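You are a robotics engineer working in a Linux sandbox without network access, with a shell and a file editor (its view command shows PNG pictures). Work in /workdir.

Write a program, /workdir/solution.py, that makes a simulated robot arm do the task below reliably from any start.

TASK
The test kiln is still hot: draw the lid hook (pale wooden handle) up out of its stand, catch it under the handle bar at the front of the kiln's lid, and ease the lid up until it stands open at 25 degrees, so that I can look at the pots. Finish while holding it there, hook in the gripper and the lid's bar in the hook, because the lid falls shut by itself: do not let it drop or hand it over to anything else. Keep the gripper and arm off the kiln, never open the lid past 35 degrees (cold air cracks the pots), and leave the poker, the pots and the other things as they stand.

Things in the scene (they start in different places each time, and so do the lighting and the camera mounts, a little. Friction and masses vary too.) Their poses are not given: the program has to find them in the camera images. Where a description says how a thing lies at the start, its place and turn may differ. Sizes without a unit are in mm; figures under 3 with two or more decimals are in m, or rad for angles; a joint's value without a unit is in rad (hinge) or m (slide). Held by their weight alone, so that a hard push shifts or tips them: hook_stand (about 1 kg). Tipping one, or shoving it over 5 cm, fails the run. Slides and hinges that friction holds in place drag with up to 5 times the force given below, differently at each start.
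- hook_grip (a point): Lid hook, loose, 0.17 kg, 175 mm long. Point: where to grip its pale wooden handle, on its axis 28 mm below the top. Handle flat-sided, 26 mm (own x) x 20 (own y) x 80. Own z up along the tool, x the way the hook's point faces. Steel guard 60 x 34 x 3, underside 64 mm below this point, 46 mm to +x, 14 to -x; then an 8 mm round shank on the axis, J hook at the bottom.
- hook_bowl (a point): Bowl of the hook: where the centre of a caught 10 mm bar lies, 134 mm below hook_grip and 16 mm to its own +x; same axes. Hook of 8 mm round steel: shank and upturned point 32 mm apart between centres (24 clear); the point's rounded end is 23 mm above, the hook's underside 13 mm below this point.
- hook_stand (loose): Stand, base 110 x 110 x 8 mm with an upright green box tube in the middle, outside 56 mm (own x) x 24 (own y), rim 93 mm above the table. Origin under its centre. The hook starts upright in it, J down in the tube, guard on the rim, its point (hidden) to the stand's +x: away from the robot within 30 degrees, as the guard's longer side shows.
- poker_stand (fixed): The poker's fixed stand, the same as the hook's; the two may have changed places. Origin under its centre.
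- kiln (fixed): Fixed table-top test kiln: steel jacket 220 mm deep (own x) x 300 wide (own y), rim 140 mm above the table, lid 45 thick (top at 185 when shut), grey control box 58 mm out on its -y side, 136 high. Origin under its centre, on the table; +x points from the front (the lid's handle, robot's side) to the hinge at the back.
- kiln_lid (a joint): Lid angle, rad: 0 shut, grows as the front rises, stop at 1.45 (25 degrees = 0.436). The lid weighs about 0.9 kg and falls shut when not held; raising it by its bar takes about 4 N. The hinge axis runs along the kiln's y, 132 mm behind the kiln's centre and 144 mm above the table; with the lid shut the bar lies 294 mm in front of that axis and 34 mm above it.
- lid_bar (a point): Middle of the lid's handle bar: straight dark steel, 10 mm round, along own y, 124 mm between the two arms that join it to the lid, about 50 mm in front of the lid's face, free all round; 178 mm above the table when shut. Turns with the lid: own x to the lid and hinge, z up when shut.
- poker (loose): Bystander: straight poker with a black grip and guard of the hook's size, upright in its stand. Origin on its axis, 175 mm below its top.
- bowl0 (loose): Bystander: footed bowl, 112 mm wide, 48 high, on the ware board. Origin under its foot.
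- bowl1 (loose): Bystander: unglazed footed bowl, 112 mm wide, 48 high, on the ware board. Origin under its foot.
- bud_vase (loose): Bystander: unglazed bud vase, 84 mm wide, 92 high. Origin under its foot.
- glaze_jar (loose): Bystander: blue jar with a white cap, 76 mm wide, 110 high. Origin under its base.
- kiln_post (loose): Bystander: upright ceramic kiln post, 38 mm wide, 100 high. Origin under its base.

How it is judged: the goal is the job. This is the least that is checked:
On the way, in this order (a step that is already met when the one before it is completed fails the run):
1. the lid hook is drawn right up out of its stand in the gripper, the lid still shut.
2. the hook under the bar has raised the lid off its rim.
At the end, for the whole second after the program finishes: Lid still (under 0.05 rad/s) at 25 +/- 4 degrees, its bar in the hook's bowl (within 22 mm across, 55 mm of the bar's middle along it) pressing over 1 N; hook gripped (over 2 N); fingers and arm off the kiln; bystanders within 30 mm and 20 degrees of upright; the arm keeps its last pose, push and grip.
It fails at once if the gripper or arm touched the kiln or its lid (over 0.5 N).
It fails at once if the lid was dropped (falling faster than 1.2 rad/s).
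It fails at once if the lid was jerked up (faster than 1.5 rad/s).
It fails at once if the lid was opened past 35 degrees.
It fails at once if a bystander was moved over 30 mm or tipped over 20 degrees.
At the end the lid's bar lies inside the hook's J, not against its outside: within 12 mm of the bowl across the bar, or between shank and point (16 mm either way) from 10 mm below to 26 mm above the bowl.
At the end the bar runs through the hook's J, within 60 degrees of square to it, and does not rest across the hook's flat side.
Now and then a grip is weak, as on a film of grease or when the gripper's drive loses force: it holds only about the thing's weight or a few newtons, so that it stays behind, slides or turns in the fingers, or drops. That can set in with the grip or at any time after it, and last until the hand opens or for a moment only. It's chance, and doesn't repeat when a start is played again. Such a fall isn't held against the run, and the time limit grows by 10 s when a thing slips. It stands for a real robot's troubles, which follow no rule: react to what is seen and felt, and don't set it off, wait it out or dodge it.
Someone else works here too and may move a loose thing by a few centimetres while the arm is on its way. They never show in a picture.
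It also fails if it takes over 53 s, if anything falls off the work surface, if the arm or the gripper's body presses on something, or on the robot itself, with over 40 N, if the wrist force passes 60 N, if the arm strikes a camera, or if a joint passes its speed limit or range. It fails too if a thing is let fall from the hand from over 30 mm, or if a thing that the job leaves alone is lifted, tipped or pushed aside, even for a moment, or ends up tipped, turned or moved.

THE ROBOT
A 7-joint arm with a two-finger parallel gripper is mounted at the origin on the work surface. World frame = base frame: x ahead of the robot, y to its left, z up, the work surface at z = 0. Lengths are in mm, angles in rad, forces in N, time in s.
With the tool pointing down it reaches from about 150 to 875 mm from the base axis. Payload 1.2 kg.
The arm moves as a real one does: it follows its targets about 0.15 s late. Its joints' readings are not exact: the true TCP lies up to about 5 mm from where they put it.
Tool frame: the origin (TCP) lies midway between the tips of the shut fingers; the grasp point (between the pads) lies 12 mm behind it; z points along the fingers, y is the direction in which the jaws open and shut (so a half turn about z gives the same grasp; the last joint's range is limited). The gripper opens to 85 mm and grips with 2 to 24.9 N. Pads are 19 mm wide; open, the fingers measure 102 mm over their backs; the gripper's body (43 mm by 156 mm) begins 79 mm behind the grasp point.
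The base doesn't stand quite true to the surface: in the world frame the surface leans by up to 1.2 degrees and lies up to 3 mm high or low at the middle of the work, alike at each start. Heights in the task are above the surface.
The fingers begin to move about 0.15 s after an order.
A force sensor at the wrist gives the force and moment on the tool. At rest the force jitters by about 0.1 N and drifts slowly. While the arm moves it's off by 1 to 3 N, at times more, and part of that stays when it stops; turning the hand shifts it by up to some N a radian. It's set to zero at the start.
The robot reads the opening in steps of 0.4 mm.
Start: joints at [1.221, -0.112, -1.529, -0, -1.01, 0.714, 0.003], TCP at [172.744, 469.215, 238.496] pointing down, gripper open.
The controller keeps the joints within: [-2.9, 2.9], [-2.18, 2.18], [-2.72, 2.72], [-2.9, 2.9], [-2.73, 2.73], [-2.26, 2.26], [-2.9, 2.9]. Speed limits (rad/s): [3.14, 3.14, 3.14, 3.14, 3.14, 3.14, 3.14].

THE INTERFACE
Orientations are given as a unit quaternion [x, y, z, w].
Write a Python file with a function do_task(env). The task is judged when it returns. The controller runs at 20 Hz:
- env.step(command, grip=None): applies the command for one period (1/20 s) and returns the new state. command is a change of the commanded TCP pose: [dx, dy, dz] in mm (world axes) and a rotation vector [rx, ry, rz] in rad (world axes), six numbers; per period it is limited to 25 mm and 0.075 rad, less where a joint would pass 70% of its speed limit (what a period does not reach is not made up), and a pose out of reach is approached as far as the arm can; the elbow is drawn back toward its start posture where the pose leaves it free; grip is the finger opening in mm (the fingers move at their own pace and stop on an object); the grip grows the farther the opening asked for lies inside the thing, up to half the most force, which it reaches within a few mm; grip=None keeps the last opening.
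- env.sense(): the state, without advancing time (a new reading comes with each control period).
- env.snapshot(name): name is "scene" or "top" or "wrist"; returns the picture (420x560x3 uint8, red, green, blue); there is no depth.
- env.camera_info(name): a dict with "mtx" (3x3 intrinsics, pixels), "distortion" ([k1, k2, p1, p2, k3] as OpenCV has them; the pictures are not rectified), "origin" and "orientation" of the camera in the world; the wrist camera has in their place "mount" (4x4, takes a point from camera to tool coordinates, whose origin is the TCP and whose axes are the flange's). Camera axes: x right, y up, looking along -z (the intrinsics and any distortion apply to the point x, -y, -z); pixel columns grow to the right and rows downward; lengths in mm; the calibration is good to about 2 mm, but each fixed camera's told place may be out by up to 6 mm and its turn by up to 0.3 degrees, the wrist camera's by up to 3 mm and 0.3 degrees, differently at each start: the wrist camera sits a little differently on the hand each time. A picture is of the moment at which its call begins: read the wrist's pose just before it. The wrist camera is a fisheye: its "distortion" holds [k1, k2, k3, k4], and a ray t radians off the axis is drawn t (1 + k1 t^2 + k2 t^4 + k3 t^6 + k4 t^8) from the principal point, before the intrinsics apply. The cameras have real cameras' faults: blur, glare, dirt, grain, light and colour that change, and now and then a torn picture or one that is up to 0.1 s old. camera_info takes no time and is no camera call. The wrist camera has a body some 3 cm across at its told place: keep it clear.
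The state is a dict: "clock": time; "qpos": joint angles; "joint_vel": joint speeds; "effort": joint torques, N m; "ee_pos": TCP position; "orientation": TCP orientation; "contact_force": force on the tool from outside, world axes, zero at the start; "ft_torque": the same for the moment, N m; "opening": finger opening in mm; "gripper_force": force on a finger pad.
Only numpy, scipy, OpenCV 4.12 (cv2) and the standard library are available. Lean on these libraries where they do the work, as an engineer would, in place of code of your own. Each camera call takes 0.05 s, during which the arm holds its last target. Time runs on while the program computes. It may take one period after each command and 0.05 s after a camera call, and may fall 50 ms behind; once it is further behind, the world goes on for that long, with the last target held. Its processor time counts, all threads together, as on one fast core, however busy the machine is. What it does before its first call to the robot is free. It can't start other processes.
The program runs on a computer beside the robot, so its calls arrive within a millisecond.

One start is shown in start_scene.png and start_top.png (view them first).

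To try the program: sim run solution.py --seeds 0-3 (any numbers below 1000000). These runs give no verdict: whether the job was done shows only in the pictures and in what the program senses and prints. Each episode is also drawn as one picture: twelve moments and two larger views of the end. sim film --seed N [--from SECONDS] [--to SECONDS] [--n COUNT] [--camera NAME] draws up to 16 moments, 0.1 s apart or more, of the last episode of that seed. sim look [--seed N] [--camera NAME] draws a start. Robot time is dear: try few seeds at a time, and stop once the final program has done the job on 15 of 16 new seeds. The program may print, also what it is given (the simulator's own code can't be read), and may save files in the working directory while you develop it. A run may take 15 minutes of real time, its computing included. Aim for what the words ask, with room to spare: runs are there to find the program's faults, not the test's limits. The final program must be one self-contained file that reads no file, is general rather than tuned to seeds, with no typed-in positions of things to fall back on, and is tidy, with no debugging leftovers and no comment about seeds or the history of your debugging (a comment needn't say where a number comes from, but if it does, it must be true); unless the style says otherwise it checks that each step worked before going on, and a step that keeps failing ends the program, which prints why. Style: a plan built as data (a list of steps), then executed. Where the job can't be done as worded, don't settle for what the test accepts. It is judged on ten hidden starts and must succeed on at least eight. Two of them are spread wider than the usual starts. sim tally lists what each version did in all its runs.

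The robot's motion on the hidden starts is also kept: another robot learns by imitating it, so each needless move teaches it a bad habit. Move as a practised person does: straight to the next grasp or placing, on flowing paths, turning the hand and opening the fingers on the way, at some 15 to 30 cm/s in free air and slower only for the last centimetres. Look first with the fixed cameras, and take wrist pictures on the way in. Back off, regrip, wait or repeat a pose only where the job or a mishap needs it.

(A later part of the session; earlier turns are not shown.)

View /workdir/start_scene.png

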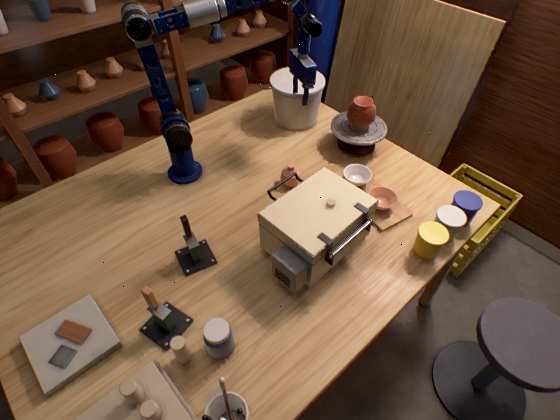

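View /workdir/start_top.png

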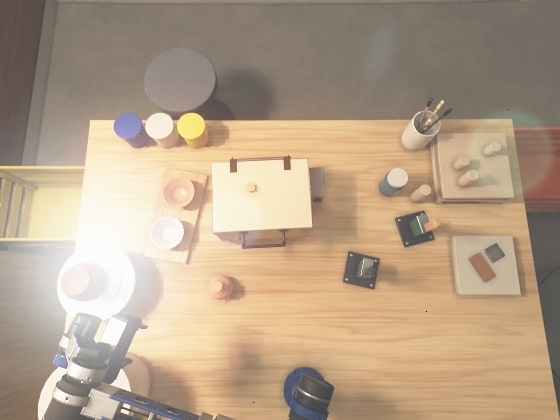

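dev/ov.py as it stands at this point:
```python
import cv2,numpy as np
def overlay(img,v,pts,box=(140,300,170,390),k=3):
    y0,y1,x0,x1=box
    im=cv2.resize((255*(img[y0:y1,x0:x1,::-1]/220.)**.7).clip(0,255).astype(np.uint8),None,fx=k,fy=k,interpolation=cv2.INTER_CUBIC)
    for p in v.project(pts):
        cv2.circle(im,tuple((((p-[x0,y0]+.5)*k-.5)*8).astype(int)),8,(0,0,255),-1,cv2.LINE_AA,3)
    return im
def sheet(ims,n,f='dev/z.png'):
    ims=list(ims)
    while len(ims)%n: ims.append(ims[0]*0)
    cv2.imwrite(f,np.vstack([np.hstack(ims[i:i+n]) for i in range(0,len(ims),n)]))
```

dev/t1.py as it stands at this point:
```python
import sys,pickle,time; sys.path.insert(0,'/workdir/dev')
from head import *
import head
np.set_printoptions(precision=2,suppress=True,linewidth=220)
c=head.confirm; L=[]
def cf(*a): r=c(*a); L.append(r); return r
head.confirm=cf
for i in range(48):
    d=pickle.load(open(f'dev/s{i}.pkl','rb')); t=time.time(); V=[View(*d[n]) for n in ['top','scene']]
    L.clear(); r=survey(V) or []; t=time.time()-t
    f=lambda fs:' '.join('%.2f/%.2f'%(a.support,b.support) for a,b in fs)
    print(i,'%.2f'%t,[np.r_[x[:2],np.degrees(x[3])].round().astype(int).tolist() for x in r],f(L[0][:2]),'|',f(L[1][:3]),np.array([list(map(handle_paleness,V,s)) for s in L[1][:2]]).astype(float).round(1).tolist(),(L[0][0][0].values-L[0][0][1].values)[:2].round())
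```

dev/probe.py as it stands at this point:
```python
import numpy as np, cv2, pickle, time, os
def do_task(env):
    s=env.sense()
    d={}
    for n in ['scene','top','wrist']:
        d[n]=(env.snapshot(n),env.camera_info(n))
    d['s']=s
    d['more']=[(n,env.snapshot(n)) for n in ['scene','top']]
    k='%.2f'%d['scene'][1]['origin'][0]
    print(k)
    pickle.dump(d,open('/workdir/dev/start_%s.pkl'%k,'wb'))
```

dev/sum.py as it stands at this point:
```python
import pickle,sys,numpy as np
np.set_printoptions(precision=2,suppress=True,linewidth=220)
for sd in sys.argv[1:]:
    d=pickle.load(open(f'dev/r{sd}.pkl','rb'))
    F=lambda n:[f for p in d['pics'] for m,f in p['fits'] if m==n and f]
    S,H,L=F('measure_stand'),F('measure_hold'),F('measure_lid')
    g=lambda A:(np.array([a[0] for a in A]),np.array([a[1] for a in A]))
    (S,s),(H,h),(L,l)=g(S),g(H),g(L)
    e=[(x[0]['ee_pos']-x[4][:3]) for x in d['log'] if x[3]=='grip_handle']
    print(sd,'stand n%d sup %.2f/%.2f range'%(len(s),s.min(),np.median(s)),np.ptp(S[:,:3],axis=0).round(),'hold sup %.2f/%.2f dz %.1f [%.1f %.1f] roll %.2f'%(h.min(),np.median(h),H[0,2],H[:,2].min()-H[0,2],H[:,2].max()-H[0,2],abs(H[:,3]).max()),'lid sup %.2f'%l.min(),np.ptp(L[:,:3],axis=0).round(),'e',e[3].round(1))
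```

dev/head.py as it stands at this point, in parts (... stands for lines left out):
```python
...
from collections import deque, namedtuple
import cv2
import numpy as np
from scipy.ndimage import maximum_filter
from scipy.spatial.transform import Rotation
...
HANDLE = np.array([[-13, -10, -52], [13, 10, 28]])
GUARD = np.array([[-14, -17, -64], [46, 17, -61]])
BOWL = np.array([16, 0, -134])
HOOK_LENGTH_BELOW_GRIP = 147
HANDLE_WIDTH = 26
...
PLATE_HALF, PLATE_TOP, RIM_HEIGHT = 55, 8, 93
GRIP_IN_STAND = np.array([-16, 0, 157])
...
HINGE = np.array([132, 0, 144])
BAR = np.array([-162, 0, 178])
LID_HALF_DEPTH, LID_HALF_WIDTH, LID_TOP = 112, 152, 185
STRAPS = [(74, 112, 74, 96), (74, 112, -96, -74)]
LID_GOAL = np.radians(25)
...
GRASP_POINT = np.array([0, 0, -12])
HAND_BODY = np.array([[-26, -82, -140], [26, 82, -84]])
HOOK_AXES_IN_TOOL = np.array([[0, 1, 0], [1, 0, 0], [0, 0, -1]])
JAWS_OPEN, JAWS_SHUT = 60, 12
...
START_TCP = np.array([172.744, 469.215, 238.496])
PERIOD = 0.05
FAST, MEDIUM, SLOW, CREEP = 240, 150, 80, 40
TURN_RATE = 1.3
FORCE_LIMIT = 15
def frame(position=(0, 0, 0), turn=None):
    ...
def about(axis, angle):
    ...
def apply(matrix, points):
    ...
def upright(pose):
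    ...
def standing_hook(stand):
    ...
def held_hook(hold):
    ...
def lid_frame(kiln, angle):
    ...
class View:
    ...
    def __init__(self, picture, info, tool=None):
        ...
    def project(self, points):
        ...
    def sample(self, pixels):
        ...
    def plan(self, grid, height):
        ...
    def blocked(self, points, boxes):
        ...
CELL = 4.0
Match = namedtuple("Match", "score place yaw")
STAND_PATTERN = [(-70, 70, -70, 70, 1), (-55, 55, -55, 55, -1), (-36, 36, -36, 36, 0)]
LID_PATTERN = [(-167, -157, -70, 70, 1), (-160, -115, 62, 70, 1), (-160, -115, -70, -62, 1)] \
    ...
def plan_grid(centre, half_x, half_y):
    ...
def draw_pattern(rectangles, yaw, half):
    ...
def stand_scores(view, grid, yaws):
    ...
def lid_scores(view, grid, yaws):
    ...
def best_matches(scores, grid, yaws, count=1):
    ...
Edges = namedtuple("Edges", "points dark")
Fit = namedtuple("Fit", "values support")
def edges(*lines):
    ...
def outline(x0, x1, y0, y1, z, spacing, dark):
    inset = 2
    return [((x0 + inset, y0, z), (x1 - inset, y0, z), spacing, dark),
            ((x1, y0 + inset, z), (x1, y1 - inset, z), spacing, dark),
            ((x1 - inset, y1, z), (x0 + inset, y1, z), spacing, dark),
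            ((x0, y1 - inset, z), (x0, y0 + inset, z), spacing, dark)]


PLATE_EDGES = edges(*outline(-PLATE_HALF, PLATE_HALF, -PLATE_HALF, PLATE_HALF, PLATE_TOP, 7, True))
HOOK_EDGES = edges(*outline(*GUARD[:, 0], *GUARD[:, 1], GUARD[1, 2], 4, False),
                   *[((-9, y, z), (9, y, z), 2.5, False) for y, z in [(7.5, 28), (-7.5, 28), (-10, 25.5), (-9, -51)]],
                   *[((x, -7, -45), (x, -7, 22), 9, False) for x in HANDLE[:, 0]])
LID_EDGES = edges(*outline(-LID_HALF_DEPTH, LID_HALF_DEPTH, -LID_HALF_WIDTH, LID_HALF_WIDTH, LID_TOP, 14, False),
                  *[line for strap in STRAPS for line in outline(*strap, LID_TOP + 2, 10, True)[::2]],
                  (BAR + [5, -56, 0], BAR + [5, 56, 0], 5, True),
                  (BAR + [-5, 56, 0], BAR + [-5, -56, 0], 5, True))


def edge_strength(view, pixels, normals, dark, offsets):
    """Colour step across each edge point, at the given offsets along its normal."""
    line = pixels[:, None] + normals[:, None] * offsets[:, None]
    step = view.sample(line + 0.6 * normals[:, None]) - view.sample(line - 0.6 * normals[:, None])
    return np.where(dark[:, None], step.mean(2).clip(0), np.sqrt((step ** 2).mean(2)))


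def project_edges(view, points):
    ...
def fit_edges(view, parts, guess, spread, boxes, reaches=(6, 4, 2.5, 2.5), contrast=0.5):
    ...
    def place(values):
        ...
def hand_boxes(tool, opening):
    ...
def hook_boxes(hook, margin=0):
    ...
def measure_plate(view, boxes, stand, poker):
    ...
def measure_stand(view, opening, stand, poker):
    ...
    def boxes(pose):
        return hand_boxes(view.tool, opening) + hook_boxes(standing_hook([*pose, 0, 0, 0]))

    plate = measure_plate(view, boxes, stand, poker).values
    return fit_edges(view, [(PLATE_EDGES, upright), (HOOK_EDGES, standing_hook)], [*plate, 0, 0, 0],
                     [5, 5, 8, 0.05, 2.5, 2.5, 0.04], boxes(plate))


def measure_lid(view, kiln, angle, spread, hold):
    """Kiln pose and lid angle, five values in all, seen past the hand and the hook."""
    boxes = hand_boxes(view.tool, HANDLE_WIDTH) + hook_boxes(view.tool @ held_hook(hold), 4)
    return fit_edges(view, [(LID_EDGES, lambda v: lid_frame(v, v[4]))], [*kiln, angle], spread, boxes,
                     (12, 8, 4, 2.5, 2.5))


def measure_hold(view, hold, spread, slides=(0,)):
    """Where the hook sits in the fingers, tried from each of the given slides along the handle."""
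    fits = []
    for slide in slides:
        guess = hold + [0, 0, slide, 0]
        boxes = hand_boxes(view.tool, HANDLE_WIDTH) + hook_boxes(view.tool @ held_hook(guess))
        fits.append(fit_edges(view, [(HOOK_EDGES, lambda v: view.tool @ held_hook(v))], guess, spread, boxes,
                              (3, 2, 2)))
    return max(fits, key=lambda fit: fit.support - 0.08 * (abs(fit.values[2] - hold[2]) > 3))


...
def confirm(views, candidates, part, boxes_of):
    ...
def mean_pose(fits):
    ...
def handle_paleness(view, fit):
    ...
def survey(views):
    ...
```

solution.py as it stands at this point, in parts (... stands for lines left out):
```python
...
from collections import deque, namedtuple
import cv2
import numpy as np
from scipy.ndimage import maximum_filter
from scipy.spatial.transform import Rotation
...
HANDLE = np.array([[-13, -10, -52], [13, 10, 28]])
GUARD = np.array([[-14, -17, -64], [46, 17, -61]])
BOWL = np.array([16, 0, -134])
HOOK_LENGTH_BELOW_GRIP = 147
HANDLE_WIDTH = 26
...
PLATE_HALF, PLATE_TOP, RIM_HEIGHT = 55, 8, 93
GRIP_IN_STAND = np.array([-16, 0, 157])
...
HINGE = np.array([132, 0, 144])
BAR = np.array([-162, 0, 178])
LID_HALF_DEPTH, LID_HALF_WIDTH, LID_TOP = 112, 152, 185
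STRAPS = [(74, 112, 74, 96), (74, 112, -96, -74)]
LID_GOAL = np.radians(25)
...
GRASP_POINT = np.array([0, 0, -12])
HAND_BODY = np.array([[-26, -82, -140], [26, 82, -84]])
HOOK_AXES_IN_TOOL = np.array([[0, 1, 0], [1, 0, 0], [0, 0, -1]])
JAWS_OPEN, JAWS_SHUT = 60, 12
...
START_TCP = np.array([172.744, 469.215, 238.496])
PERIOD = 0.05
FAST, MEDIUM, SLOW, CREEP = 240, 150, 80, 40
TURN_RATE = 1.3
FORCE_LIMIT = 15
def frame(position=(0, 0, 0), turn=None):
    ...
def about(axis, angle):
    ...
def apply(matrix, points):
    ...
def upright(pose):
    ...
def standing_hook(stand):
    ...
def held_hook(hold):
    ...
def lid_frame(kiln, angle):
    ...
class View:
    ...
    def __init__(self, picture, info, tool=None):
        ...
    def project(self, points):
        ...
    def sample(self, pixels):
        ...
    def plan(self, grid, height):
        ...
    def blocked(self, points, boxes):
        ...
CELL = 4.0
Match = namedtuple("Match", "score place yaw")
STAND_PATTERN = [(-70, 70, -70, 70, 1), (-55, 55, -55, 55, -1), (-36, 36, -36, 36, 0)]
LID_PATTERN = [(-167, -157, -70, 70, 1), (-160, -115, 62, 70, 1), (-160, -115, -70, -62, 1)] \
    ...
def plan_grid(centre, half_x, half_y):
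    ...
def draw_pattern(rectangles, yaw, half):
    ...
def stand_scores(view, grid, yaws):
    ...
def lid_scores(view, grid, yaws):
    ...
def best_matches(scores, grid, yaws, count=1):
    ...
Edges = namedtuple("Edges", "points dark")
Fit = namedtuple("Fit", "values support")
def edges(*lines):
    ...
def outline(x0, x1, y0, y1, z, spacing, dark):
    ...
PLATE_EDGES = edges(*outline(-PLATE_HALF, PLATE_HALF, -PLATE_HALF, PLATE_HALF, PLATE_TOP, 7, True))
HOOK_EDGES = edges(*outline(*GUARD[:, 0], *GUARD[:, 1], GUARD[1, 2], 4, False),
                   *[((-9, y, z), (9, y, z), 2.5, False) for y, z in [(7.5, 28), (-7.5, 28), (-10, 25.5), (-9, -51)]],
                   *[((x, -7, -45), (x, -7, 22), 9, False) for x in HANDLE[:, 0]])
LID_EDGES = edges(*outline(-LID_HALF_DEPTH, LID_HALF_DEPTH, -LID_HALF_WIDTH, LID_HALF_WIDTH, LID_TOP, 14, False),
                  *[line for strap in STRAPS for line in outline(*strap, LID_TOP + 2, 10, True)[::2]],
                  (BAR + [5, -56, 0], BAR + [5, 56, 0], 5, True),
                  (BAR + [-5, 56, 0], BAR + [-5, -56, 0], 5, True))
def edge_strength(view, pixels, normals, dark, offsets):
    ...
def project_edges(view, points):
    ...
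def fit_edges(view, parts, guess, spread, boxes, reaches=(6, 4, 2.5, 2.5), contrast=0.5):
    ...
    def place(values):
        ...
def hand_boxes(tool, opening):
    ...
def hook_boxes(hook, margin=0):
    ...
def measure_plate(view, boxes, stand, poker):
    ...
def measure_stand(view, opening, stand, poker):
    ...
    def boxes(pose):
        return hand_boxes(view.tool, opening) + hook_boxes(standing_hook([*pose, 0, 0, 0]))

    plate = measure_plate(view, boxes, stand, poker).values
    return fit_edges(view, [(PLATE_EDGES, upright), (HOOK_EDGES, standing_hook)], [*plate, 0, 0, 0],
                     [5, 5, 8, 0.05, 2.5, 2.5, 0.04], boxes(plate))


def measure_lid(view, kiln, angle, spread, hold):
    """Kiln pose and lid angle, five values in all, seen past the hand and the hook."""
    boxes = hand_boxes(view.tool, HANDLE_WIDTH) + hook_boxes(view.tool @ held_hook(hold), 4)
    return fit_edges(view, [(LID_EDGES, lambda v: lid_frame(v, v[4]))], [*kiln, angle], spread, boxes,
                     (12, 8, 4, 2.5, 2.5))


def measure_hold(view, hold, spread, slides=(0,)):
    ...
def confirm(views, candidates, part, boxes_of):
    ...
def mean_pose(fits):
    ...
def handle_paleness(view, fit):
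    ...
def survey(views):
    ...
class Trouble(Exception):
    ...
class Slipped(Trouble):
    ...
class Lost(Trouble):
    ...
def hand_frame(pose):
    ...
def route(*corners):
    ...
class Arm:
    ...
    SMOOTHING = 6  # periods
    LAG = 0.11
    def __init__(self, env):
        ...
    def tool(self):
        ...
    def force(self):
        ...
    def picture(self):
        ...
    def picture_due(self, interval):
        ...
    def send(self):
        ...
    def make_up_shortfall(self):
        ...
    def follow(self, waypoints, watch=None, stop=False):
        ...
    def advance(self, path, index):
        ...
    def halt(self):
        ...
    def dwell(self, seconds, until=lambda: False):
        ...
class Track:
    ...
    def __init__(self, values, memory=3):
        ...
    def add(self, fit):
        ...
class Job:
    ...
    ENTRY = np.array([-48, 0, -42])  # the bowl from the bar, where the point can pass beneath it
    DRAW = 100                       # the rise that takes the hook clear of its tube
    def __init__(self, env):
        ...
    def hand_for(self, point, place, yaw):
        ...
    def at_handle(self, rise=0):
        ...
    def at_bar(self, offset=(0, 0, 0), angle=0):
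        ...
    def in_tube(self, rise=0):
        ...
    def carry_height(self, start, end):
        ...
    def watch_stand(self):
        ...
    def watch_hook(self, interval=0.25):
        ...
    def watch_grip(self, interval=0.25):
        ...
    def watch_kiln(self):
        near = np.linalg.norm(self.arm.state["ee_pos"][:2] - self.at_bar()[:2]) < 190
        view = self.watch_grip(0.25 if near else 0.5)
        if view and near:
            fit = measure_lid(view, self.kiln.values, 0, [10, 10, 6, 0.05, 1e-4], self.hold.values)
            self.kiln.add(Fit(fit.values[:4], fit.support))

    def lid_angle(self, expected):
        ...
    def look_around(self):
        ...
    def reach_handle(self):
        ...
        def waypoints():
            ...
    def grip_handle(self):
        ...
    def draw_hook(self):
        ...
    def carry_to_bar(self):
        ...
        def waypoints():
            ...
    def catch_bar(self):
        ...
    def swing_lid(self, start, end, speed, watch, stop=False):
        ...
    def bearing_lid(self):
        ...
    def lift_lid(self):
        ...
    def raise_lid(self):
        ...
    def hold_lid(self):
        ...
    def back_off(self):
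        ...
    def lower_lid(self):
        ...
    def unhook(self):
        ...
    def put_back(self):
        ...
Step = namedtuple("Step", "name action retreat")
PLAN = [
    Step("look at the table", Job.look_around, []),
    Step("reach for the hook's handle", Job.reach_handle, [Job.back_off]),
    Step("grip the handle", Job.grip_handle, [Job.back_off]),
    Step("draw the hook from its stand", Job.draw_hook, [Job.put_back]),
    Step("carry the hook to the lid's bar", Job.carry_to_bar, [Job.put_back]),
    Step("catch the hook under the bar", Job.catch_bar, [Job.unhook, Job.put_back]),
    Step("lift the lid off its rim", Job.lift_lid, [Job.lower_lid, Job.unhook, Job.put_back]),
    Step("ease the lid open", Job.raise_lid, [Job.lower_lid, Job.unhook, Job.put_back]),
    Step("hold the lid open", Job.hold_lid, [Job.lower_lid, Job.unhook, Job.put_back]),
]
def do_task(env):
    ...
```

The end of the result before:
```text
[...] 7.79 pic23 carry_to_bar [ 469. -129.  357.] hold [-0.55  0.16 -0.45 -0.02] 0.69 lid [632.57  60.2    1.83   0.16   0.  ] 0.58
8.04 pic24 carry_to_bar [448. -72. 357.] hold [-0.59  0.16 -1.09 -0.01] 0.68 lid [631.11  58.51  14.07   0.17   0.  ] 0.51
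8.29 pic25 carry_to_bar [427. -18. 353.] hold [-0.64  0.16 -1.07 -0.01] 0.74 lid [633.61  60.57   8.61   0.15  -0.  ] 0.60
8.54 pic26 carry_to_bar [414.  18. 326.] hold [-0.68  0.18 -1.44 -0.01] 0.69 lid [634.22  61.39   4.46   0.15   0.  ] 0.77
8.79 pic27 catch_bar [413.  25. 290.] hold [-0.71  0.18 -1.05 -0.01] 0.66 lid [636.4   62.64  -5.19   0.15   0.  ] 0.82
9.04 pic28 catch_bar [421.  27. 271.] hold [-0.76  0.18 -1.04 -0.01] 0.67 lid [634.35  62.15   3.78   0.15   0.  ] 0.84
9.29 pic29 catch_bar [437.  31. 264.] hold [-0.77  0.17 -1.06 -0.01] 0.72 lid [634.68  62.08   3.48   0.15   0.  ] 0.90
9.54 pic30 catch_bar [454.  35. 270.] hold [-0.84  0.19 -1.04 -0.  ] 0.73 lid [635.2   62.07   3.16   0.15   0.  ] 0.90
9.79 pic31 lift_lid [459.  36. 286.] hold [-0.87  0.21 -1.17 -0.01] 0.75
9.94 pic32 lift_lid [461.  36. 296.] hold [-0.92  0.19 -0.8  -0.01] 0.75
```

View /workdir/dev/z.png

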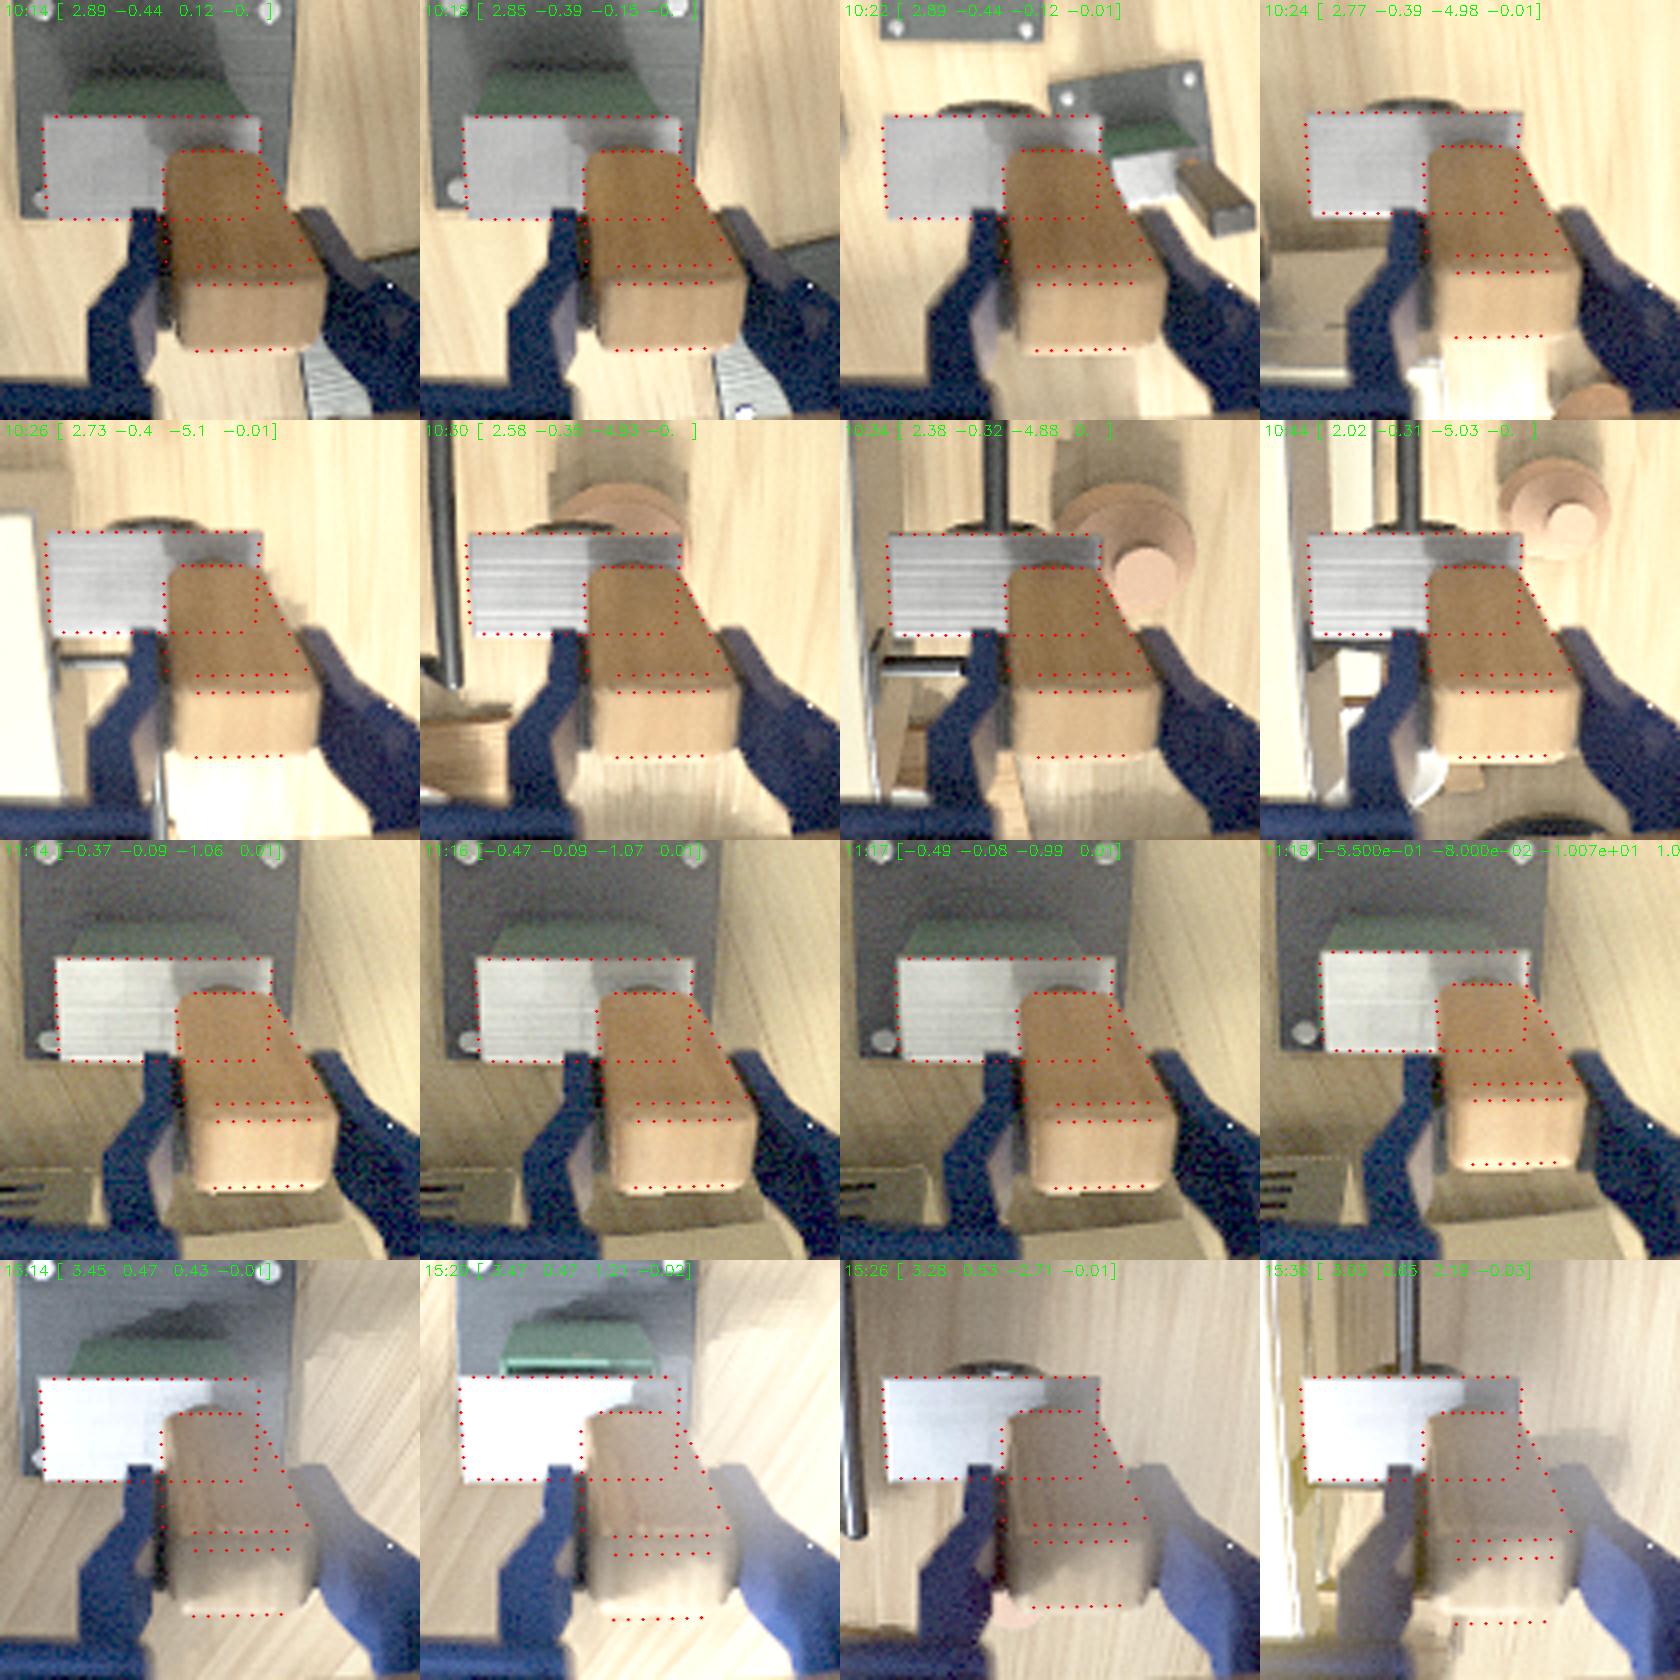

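```bash
cd /workdir; cat > dev/lv.py <<'E'
import sys,pickle; sys.path.insert(0,'/workdir/dev'); sys.path.insert(0,'/workdir')
from solution import *
from ov import *
ims=[]
for a in sys.argv[1:]:
  sd,ids=a.split(':'); d=pickle.load(open(f'dev/r{sd}.pkl','rb'))
  for i in map(int,ids.split(',')):
    p=d['pics'][i]; s=p['s']; v=View(p['img'],p['info'],frame(s['ee_pos'],Rotation.from_quat(s['orientation']).as_matrix()))
    h=dict(p['fits']).get('measure_lid'); pts=apply(lid_frame(h[0],h[0][4]),LID_EDGES.points[:,0])
    im=overlay(p['img'],v,pts,(80,320,70,350),2); cv2.putText(im,f'{sd}:{i} {h[0].round(1)} {h[1]:.2f}',(3,15),0,.5,(0,255,0)); ims.append(im)
sheet(ims,3)
E
python3 dev/lv.py 15:22,24,26,27,28,44 9:23,24,27
```

View /workdir/dev/z.png

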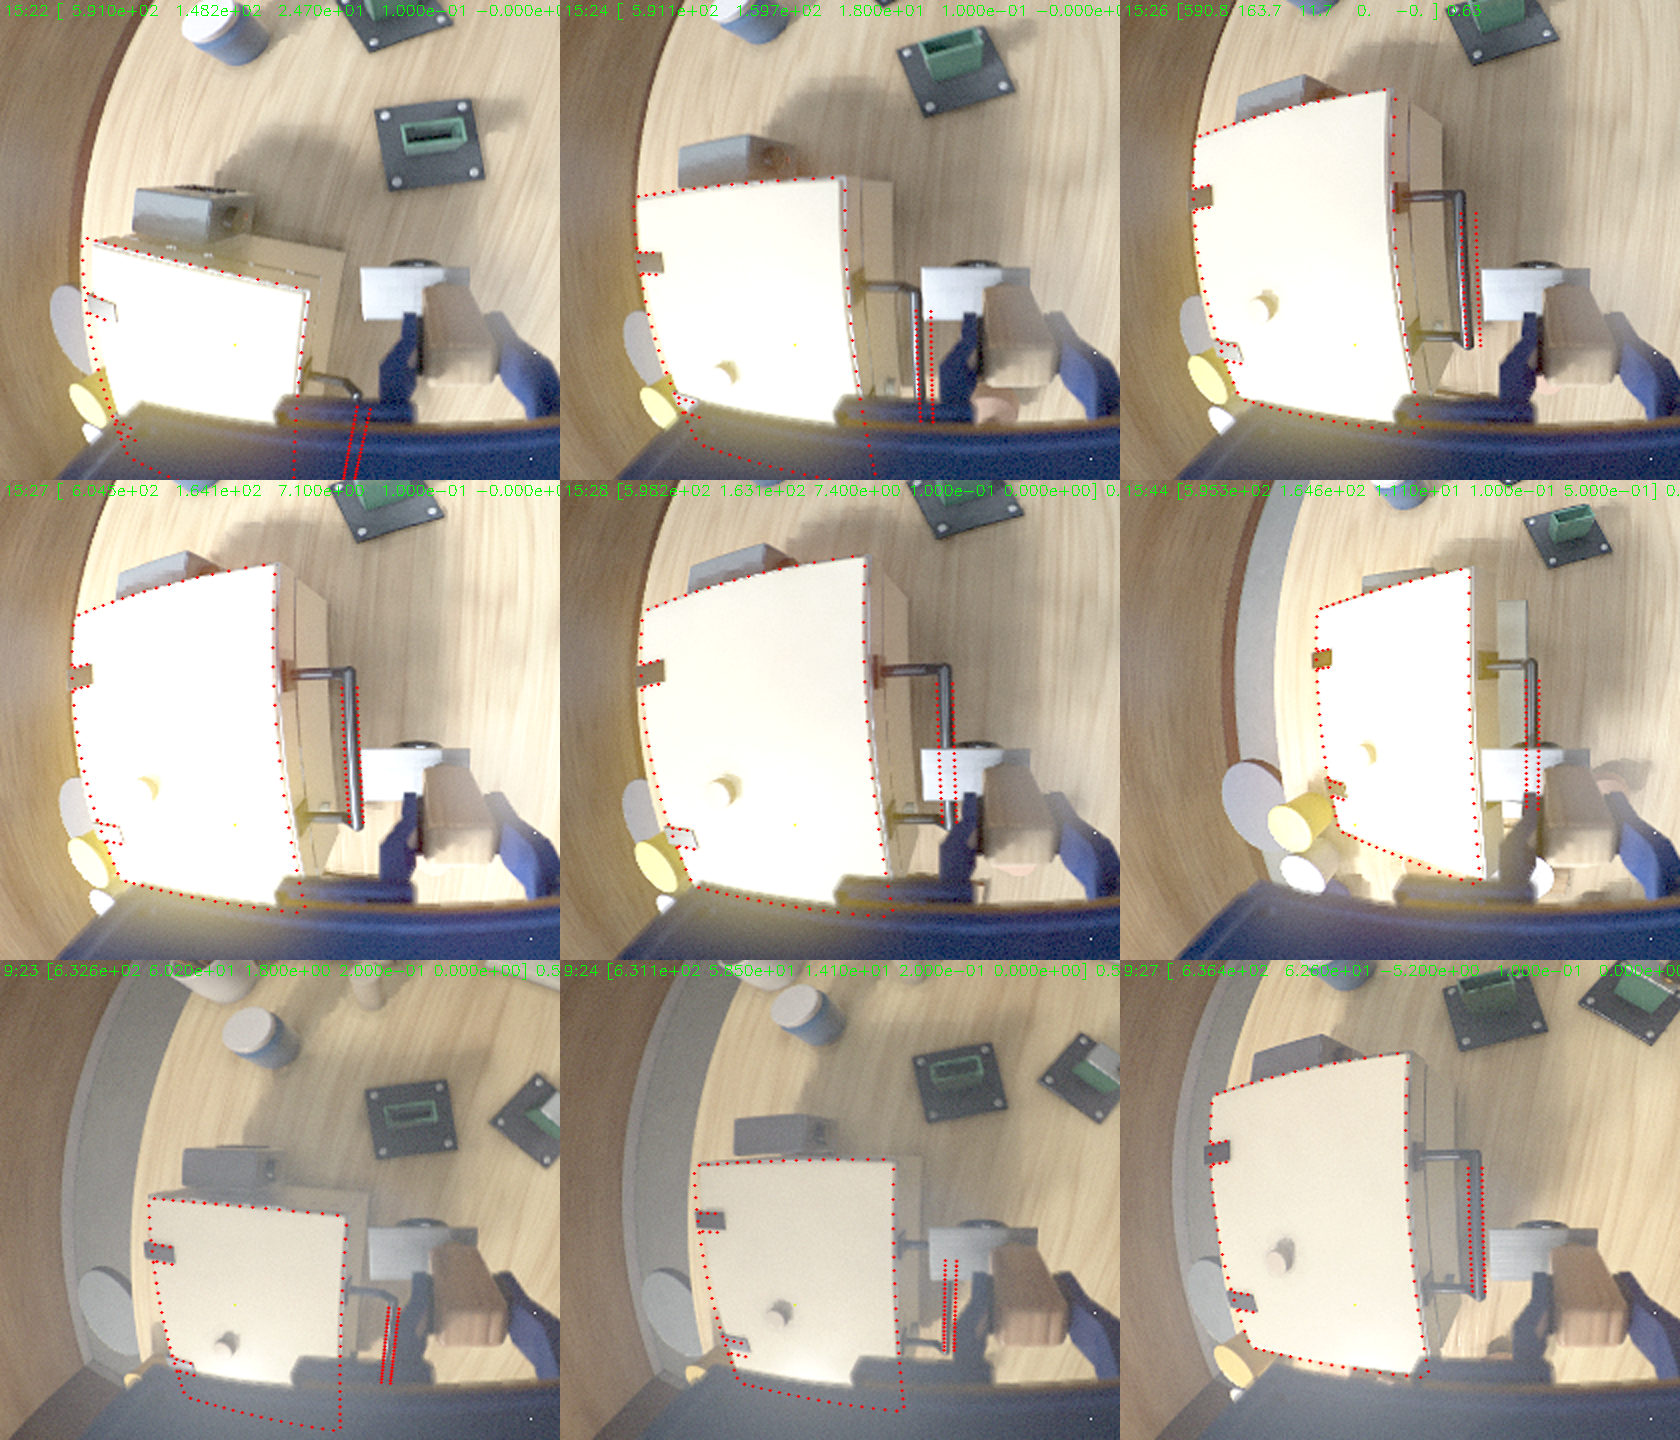

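```bash
cd /workdir; python3 - <<'E'
s=open('dev/head.py').read()
a=s.index('LID_EDGES = '); b=s.index('def edge_strength')
s=s[:a]+'''LID_RIGHT, LID_BACK, LID_LEFT, LID_FRONT = outline(-LID_HALF_DEPTH, LID_HALF_DEPTH, -LID_HALF_WIDTH, LID_HALF_WIDTH,
                                                   LID_TOP, 14, False)
LID_EDGES = edges(LID_RIGHT, LID_LEFT, LID_FRONT,
                  *[line for strap in STRAPS for line in outline(*strap, LID_TOP + 2, 10, True)[::2]],
                  (BAR + [5, -56, 0], BAR + [5, 56, 0], 4, True), (BAR + [-5, 56, 0], BAR + [-5, -56, 0], 4, True))


'''+s[b:]
a=s.index('def measure_lid'); b=s.index('def measure_hold')
s=s[:a]+'''def measure_kiln(view, kiln, hold):
    """Pose of the shut kiln, seen past the hand and the hook. No support unless the bar shows."""
    boxes = hand_boxes(view.tool, HANDLE_WIDTH) + hook_boxes(view.tool @ held_hook(hold), 4)
    if view.blocked(apply(upright(kiln), np.linspace(BAR - [0, 55, 0], BAR + [0, 55, 0], 12)), boxes).sum() > 6:
        return Fit(kiln, 0.0)
    guesses = [[*apply(upright(kiln), [shift, 0, 0])[:2], 0, kiln[3]] for shift in (-12, -6, 0, 6, 12)]
    return max((fit_edges(view, [(LID_EDGES, upright)], guess, [10, 10, 2, 0.05], boxes, (7, 4, 2.5, 2))
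                for guess in guesses), key=lambda fit: fit.support)


def measure_lid(view, kiln, angle, hold):
    """Kiln pose and lid angle, five values in all, the lid being open by about angle."""
    boxes = hand_boxes(view.tool, HANDLE_WIDTH) + hook_boxes(view.tool @ held_hook(hold), 4)
    return max((fit_edges(view, [(LID_EDGES, lambda v: lid_frame(v, v[4]))], [*kiln, angle + shift],
                          [2, 2, 0.3, 0.01, 0.05], boxes) for shift in (-0.06, 0, 0.06)), key=lambda fit: fit.support)


'''+s[b:]
open('dev/head.py','w').write(s)
E
cat > dev/t4.py <<'E'
import sys,pickle,time; sys.path.insert(0,'/workdir/dev')
from head import *
np.set_printoptions(precision=1,suppress=True,linewidth=250)
for sd in map(int,sys.argv[1:]):
    d=pickle.load(open(f'dev/r{sd}.pkl','rb')); P=d['pics']
    k=survey([View(np.median([p['img'] for p in P[i:i+3]],0),P[i]['info']) for i in (0,3)])[0]; R=[];A=[]
    for p in P:
        F=dict(p['fits'])
        if 'measure_lid' in F or 'measure_kiln' in F:
            s=p['s']; v=View(p['img'],p['info'],frame(s['ee_pos'],Rotation.from_quat(s['orientation']).as_matrix()))
            if p['phase']=='hold_lid':
                f=measure_lid(v,np.median(np.array(R)[-5:,4:],0),LID_GOAL,h); A.append((np.degrees(f.values[4]),f.support*10)); continue
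            h=F['measure_hold'][0]; t=time.time(); f=measure_kiln(v,k,h); t=time.time()-t
            if f.support: R.append([*apply(np.linalg.inv(upright(k)),apply(upright(f.values),BAR))-BAR+[0,0,k[2]],f.support*10,*f.values])
    R=np.array(R); print(sd,'x',R[:,0],'y',R[:,1].round(),'z',R[:,2].round(),'s',R[:,3].round(),np.ravel(A),'%.3f'%t)
E
python3 dev/t4.py $(seq 0 15); python3 dev/t1.py | cut -c1-130
```

```text
0 x [3.3 3.5 3.2] y [4. 4. 4.] z [-0. -1. -0.] s [10.  9.  9.] [25.9  8.  26.1  8.2] 0.000
1 x [-3.2 -2.2  6.9 -2. ] y [1. 7. 6. 5.] z [1. 3. 2. 2.] s [6. 8. 8. 7.] [26.3  7.1 26.3  8.6] 0.000
2 x [2.1 2.3 2.3 2.3] y [6. 6. 5. 5.] z [-0. -0. -1. -0.] s [10. 10. 10.  9.] [25.1  8.3 25.2  8.5] 0.000
3 x [2.4 1.6 1.6 1.4 1.5] y [17.  5.  6.  5.  5.] z [-0.  1.  1.  1.  0.] s [10. 10. 10. 10.  9.] [25.5 10.  25.5 10. ] 0.000
4 x [6.2 6.4 6.2] y [5. 5. 5.] z [-1. -1. -1.] s [ 9. 10.  9.] [25.7  9.5 25.7  9.3] 0.000
5 x [0.8 0.8 0.8] y [6. 6. 6.] z [1. 1. 1.] s [ 9.  9. 10.] [25.7  9.7 26.   9.7] 0.000
6 x [3.5 3.7 3.5] y [4. 4. 4.] z [-0. -1. -0.] s [9. 8. 8.] [25.   7.  24.7  7.3] 0.000
7 x [4.8 4.9 4.8] y [5. 5. 5.] z [-0. -0. -0.] s [10.  9. 10.] [25.1  8.1 25.1  8. ] 0.000
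8 x [-0.2 -0.2 -0.4 -0.3  2.6] y [8. 8. 7. 8. 6.] z [0. 0. 1. 1. 1.] s [9. 9. 9. 9. 8.] [25.1  9.7 25.1  9.7] 0.010
9 x [1.7 2.4 0.8 1.1] y [-3.  1. -1. -1.] z [-0. -3.  2.  2.] s [9. 9. 9. 9.] [25.1  9.2 25.3  9.6] 0.000
10 x [4.4 4.4] y [4. 3.] z [-0. -0.] s [10.  9.] [25.7  9.5 25.7  9.5] 0.000
11 x [4.1 4.2 4.3 4.6] y [11. 11. 11. 12.] z [-1. -1. -1. -1.] s [9. 9. 9. 9.] [24.6  9.3 24.8  9.3] 0.000
12 x [-1.2 -1.7 -1.5 -1.5] y [5. 4. 3. 3.] z [3. 4. 3. 4.] s [8. 8. 8. 9.] [25.8  8.3 25.8  8.9] 0.000
13 x [-1.9 -1.7 -1.8] y [1. 2. 2.] z [1. 1. 2.] s [9. 9. 9.] [25.2  9.5 25.2  9.6] 0.000
14 x [3.  3.1] y [-3. -3.] z [3. 3.] s [9. 9.] [25.3  8.1 25.4  8.2] 0.000
15 x [-0.  12.4  6.4  4.9] y [3. 2. 5. 3.] z [3. 0. 3. 3.] s [7. 7. 7. 9.] [25.7  9.1 25.6  8.6] 0.010
0 0.52 [[656, 67, -16], [339, -357, 13], [445, -89, -33]] 0.79/0.86 0.12/0.26 | 0.99/0.94 0.88/0.98 0.48/0.43 [[-0.1, -0.0], [7.7,
1 0.49 [[583, 72, 15], [517, -431, -5], [384, -298, -7]] 0.38/0.87 0.13/0.16 | 0.99/0.97 0.98/0.95 0.51/0.30 [[0.2, 0.9], [9.0, 9.
2 0.54 [[583, 188, -13], [528, -250, -26], [449, -63, 4]] 0.98/0.89 0.11/0.18 | 1.00/0.97 1.00/0.96 0.45/0.39 [[10.3, 7.0], [2.2, 
3 0.50 [[594, -23, 3], [372, -315, -19], [401, -161, -9]] 0.94/0.86 0.36/0.15 | 1.00/1.00 0.95/0.56 0.52/0.42 [[9.2, 6.7], [0.3, -
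4 0.49 [[635, 230, -14], [531, -389, -19], [443, -76, 30]] 0.95/0.79 0.29/0.24 | 0.98/0.96 0.98/0.89 0.40/0.36 [[0.6, 1.5], [7.4, 
5 0.51 [[605, 209, -7], [505, -220, -26], [505, -348, -15]] 0.71/0.77 0.07/0.23 | 0.95/0.91 0.93/0.87 0.52/0.38 [[7.7, 5.5], [0.4,
6 0.49 [[605, 161, -4], [512, -104, -10], [371, -420, 26]] 0.91/0.89 0.20/0.09 | 1.00/0.96 0.94/0.83 0.42/0.31 [[1.6, -0.6], [9.1,
7 0.49 [[571, 152, -9], [427, -226, 19], [439, -67, 10]] 0.96/0.81 0.33/0.21 | 1.00/0.95 1.00/0.92 0.53/0.44 [[9.0, 6.7], [1.8, 1.
8 0.49 [[641, 69, 9], [481, -142, -7], [327, -375, -29]] 0.95/0.92 0.30/0.15 | 1.00/0.98 0.97/0.89 0.52/0.45 [[9.6, 6.8], [1.4, 1.
9 0.48 [[634, 63, 9], [526, -223, 24], [357, -276, -23]] 0.83/0.88 0.31/0.10 | 1.00/1.00 0.99/0.98 0.47/0.41 [[2.0, 1.7], [8.4, 9.
10 0.49 [[583, 210, -1], [542, -386, -11], [448, -238, 1]] 0.99/0.93 0.12/0.13 | 1.00/0.98 1.00/0.94 0.58/0.39 [[1.6, 0.6], [9.9, 
11 0.50 [[579, 12, -15], [471, -270, -21], [490, -420, -6]] 0.81/0.90 0.10/0.17 | 0.66/0.92 0.76/0.76 0.28/0.36 [[5.2, 7.0], [1.4,
12 0.50 [[638, 159, -10], [460, -249, -22], [434, -119, 3]] 0.72/0.79 0.15/0.14 | 0.88/0.90 0.96/0.71 0.49/0.35 [[8.8, 7.1], [1.2,
13 0.51 [[659, 41, -8], [434, -369, -28], [419, -204, -9]] 0.79/0.89 0.13/0.22 | 0.89/0.98 0.92/0.90 0.46/0.40 [[1.2, 1.5], [7.9, 
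14 0.49 [[625, 93, 12], [533, -189, 12], [513, -399, -5]] 0.77/0.87 0.25/0.10 | 0.95/0.94 0.91/0.92 0.48/0.46 [[1.2, 0.3], [9.0, 8
15 0.50 [[594, 159, 4], [443, -155, 25], [539, -334, 42]] 0.63/0.69 0.23/0.13 | 0.89/0.95 0.89/0.81 0.50/0.30 [[0.5, -0.1], [8.2, 
16 0.50 [[571, 107, 4], [561, -339, -11], [562, -220, -16]] 0.67/0.53 0.16/0.05 | 0.73/0.48 0.76/0.43 0.40/0.21 [[7.9, 5.2], [2.1,
17 0.50 [[647, 114, -4], [427, -103, 6], [378, -316, 6]] 0.96/0.79 0.30/0.15 | 1.00/0.96 0.52/0.98 0.46/0.40 [[9.9, 6.3], [0.1, 0.
18 0.49 [[626, 190, -13], [433, -211, 4], [451, -395, -11]] 0.78/0.83 0.27/0.10 | 1.00/0.95 0.94/0.98 0.48/0.36 [[8.1, 7.8], [1.8,
19 0.49 [[535, 197, -14], [489, -179, 2], [439, -393, -29]] 0.84/0.87 0.21/0.15 | 0.99/0.96 0.96/0.95 0.41/0.35 [[0.9, 1.4], [8.6,
20 0.50 [[605, 73, 1], [402, -187, 28], [415, -328, -13]] 0.94/0.92 0.08/0.22 | 0.97/0.95 0.95/0.95 0.34/0.50 [[8.4, 6.0], [1.7, 2
21 0.50 [[632, 225, -13], [568, -102, -22], [491, -370, 27]] 0.98/0.56 0.35/0.08 | 1.00/0.74 1.00/0.68 0.40/0.21 [[1.1, -0.3], [9.
22 0.48 [[568, 139, 14], [397, -250, 26], [431, -62, 15]] 0.65/0.85 0.34/0.12 | 1.00/0.71 0.68/0.91 0.37/0.29 [[0.0, 3.6], [3.5, 4
23 0.49 [[627, 142, -13], [359, -269, -16], [487, -79, 14]] 0.94/0.85 0.09/0.16 | 0.93/0.98 0.96/0.94 0.44/0.34 [[5.3, 5.8], [-0.1
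24 0.48 [[586, 172, 0], [359, -268, -23], [530, -88, 11]] 0.95/0.89 0.19/0.22 | 1.00/0.96 0.99/0.87 0.37/0.31 [[9.4, 6.3], [3.3, 1
25 0.49 [[588, 141, -4], [419, -418, 16], [498, -145, -38]] 0.67/0.72 0.11/0.15 | 0.92/0.77 0.58/0.36 0.46/0.20 [[7.2, 8.7], [3.7,
26 0.48 [[607, 146, 7], [470, -75, -19], [562, -325, 0]] 0.68/0.54 0.12/0.24 | 0.93/0.91 0.96/0.84 0.50/0.41 [[10.4, 6.4], [0.7, -
27 0.49 [[629, 194, -5], [486, -333, -17], [557, -131, -4]] 0.97/0.67 0.11/0.18 | 0.98/0.96 0.90/0.97 0.51/0.48 [[9.0, 5.9], [1.1,
28 0.49 [[648, 124, -15], [470, -311, 26], [428, -71, 40]] 0.96/0.84 0.25/0.35 | 1.00/0.96 0.98/0.95 0.40/0.35 [[0.3, -0.2], [7.8,
29 0.50 [[623, 21, -8], [524, -243, -7], [388, -202, -11]] 0.94/0.75 0.10/0.22 | 1.00/0.84 0.95/0.82 0.43/0.29 [[0.5, -0.8], [8.7,
30 0.49 [[621, 12, 3], [439, -178, -22], [380, -346, 5]] 0.82/0.90 0.20/0.14 | 0.98/0.96 0.97/0.96 0.44/0.27 [[1.0, 1.9], [9.6, 8.
31 0.50 [[656, 106, -1], [458, -320, -18], [444, -173, 28]] 0.92/0.79 0.14/0.17 | 0.94/0.98 1.00/0.90 0.52/0.43 [[8.9, 6.2], [0.6,
32 0.49 [[577, 202, -6], [569, -155, 10], [427, -277, 1]] 0.92/0.88 0.09/0.23 | 0.91/0.97 0.75/0.96 0.38/0.37 [[0.8, -0.8], [7.6, 
33 0.49 [[638, 141, -8], [489, -345, 2], [424, -103, -7]] 0.97/0.70 0.32/0.24 | 1.00/1.00 1.00/0.98 0.53/0.45 [[0.0, 0.6], [8.5, 3
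34 0.50 [[585, 111, 5], [454, -239, 23], [353, -385, -1]] 0.95/0.85 0.10/0.12 | 0.99/0.98 0.97/0.98 0.34/0.50 [[-0.1, 0.8], [7.9, 
35 0.51 [[637, -25, -8], [476, -368, 10], [412, -135, -7]] 0.93/0.85 0.23/0.17 | 0.96/0.94 1.00/0.54 0.45/0.36 [[8.7, 6.3], [1.6, 
36 0.49 [[585, 218, -3], [432, -345, 21], [555, -136, 21]] 0.85/0.83 0.15/0.13 | 0.92/0.85 0.86/0.87 0.47/0.40 [[8.5, 7.5], [2.3, 
37 0.50 [[601, 166, 6], [344, -391, -25], [536, -111, 27]] 0.92/0.88 0.07/0.22 | 0.99/0.95 0.99/0.94 0.41/0.47 [[1.4, 1.3], [5.1, 
38 0.50 [[650, -10, 4], [403, -277, -1], [380, -415, -25]] 0.80/0.59 0.12/0.14 | 0.98/0.63 0.87/0.74 0.37/0.36 [[10.2, 5.8], [1.9,
39 0.51 [[607, 158, -6], [533, -173, -15], [569, -351, 19]] 0.97/0.90 0.12/0.15 | 0.98/0.81 0.48/0.79 0.35/0.31 [[2.2, -0.6], [5.3
40 0.52 [[592, 231, -14], [388, -274, -9], [546, -330, -9]] 0.88/0.86 0.12/0.13 | 1.00/0.91 1.00/0.90 0.50/0.41 [[6.8, 4.7], [0.9,
41 0.51 [[575, 266, 10], [510, -294, 6], [321, -302, 17]] 0.87/0.94 0.10/0.13 | 1.00/0.98 0.98/0.86 0.45/0.39 [[7.4, 5.5], [-0.0, 
42 0.51 [[652, 36, 6], [478, -278, 16], [439, -92, 41]] 0.71/0.85 0.14/0.20 | 0.95/0.95 0.91/0.63 0.50/0.42 [[9.5, 9.8], [0.7, 0.0
43 0.61 [[654, -31, 11], [421, -311, -13], [440, -98, 40]] 0.89/0.82 0.12/0.15 | 1.00/0.92 0.99/0.44 0.52/0.37 [[10.4, 4.8], [0.4,
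44 0.56 [[576, 109, 15], [441, -374, -9], [416, -108, -2]] 0.86/0.80 0.24/0.09 | 0.98/0.85 0.99/0.84 0.50/0.38 [[1.5, 2.7], [10.1,
45 0.50 [[623, 213, 10], [429, -199, 5], [396, -372, 25]] 0.95/0.91 0.23/0.11 | 0.98/0.95 0.87/0.90 0.43/0.33 [[6.7, 5.1], [1.4, -
46 0.49 [[586, 99, 4], [364, -424, 15], [383, -299, -1]] 0.92/0.91 0.19/0.12 | 0.86/0.92 0.84/0.90 0.41/0.35 [[8.8, 7.4], [1.3, -0
47 0.50 [[606, 112, -13], [554, -359, 21], [528, -193, 19]] 0.95/0.81 0.24/0.20 | 0.96/0.97 0.95/0.97 0.37/0.37 [[1.7, 1.8], [8.2,
```

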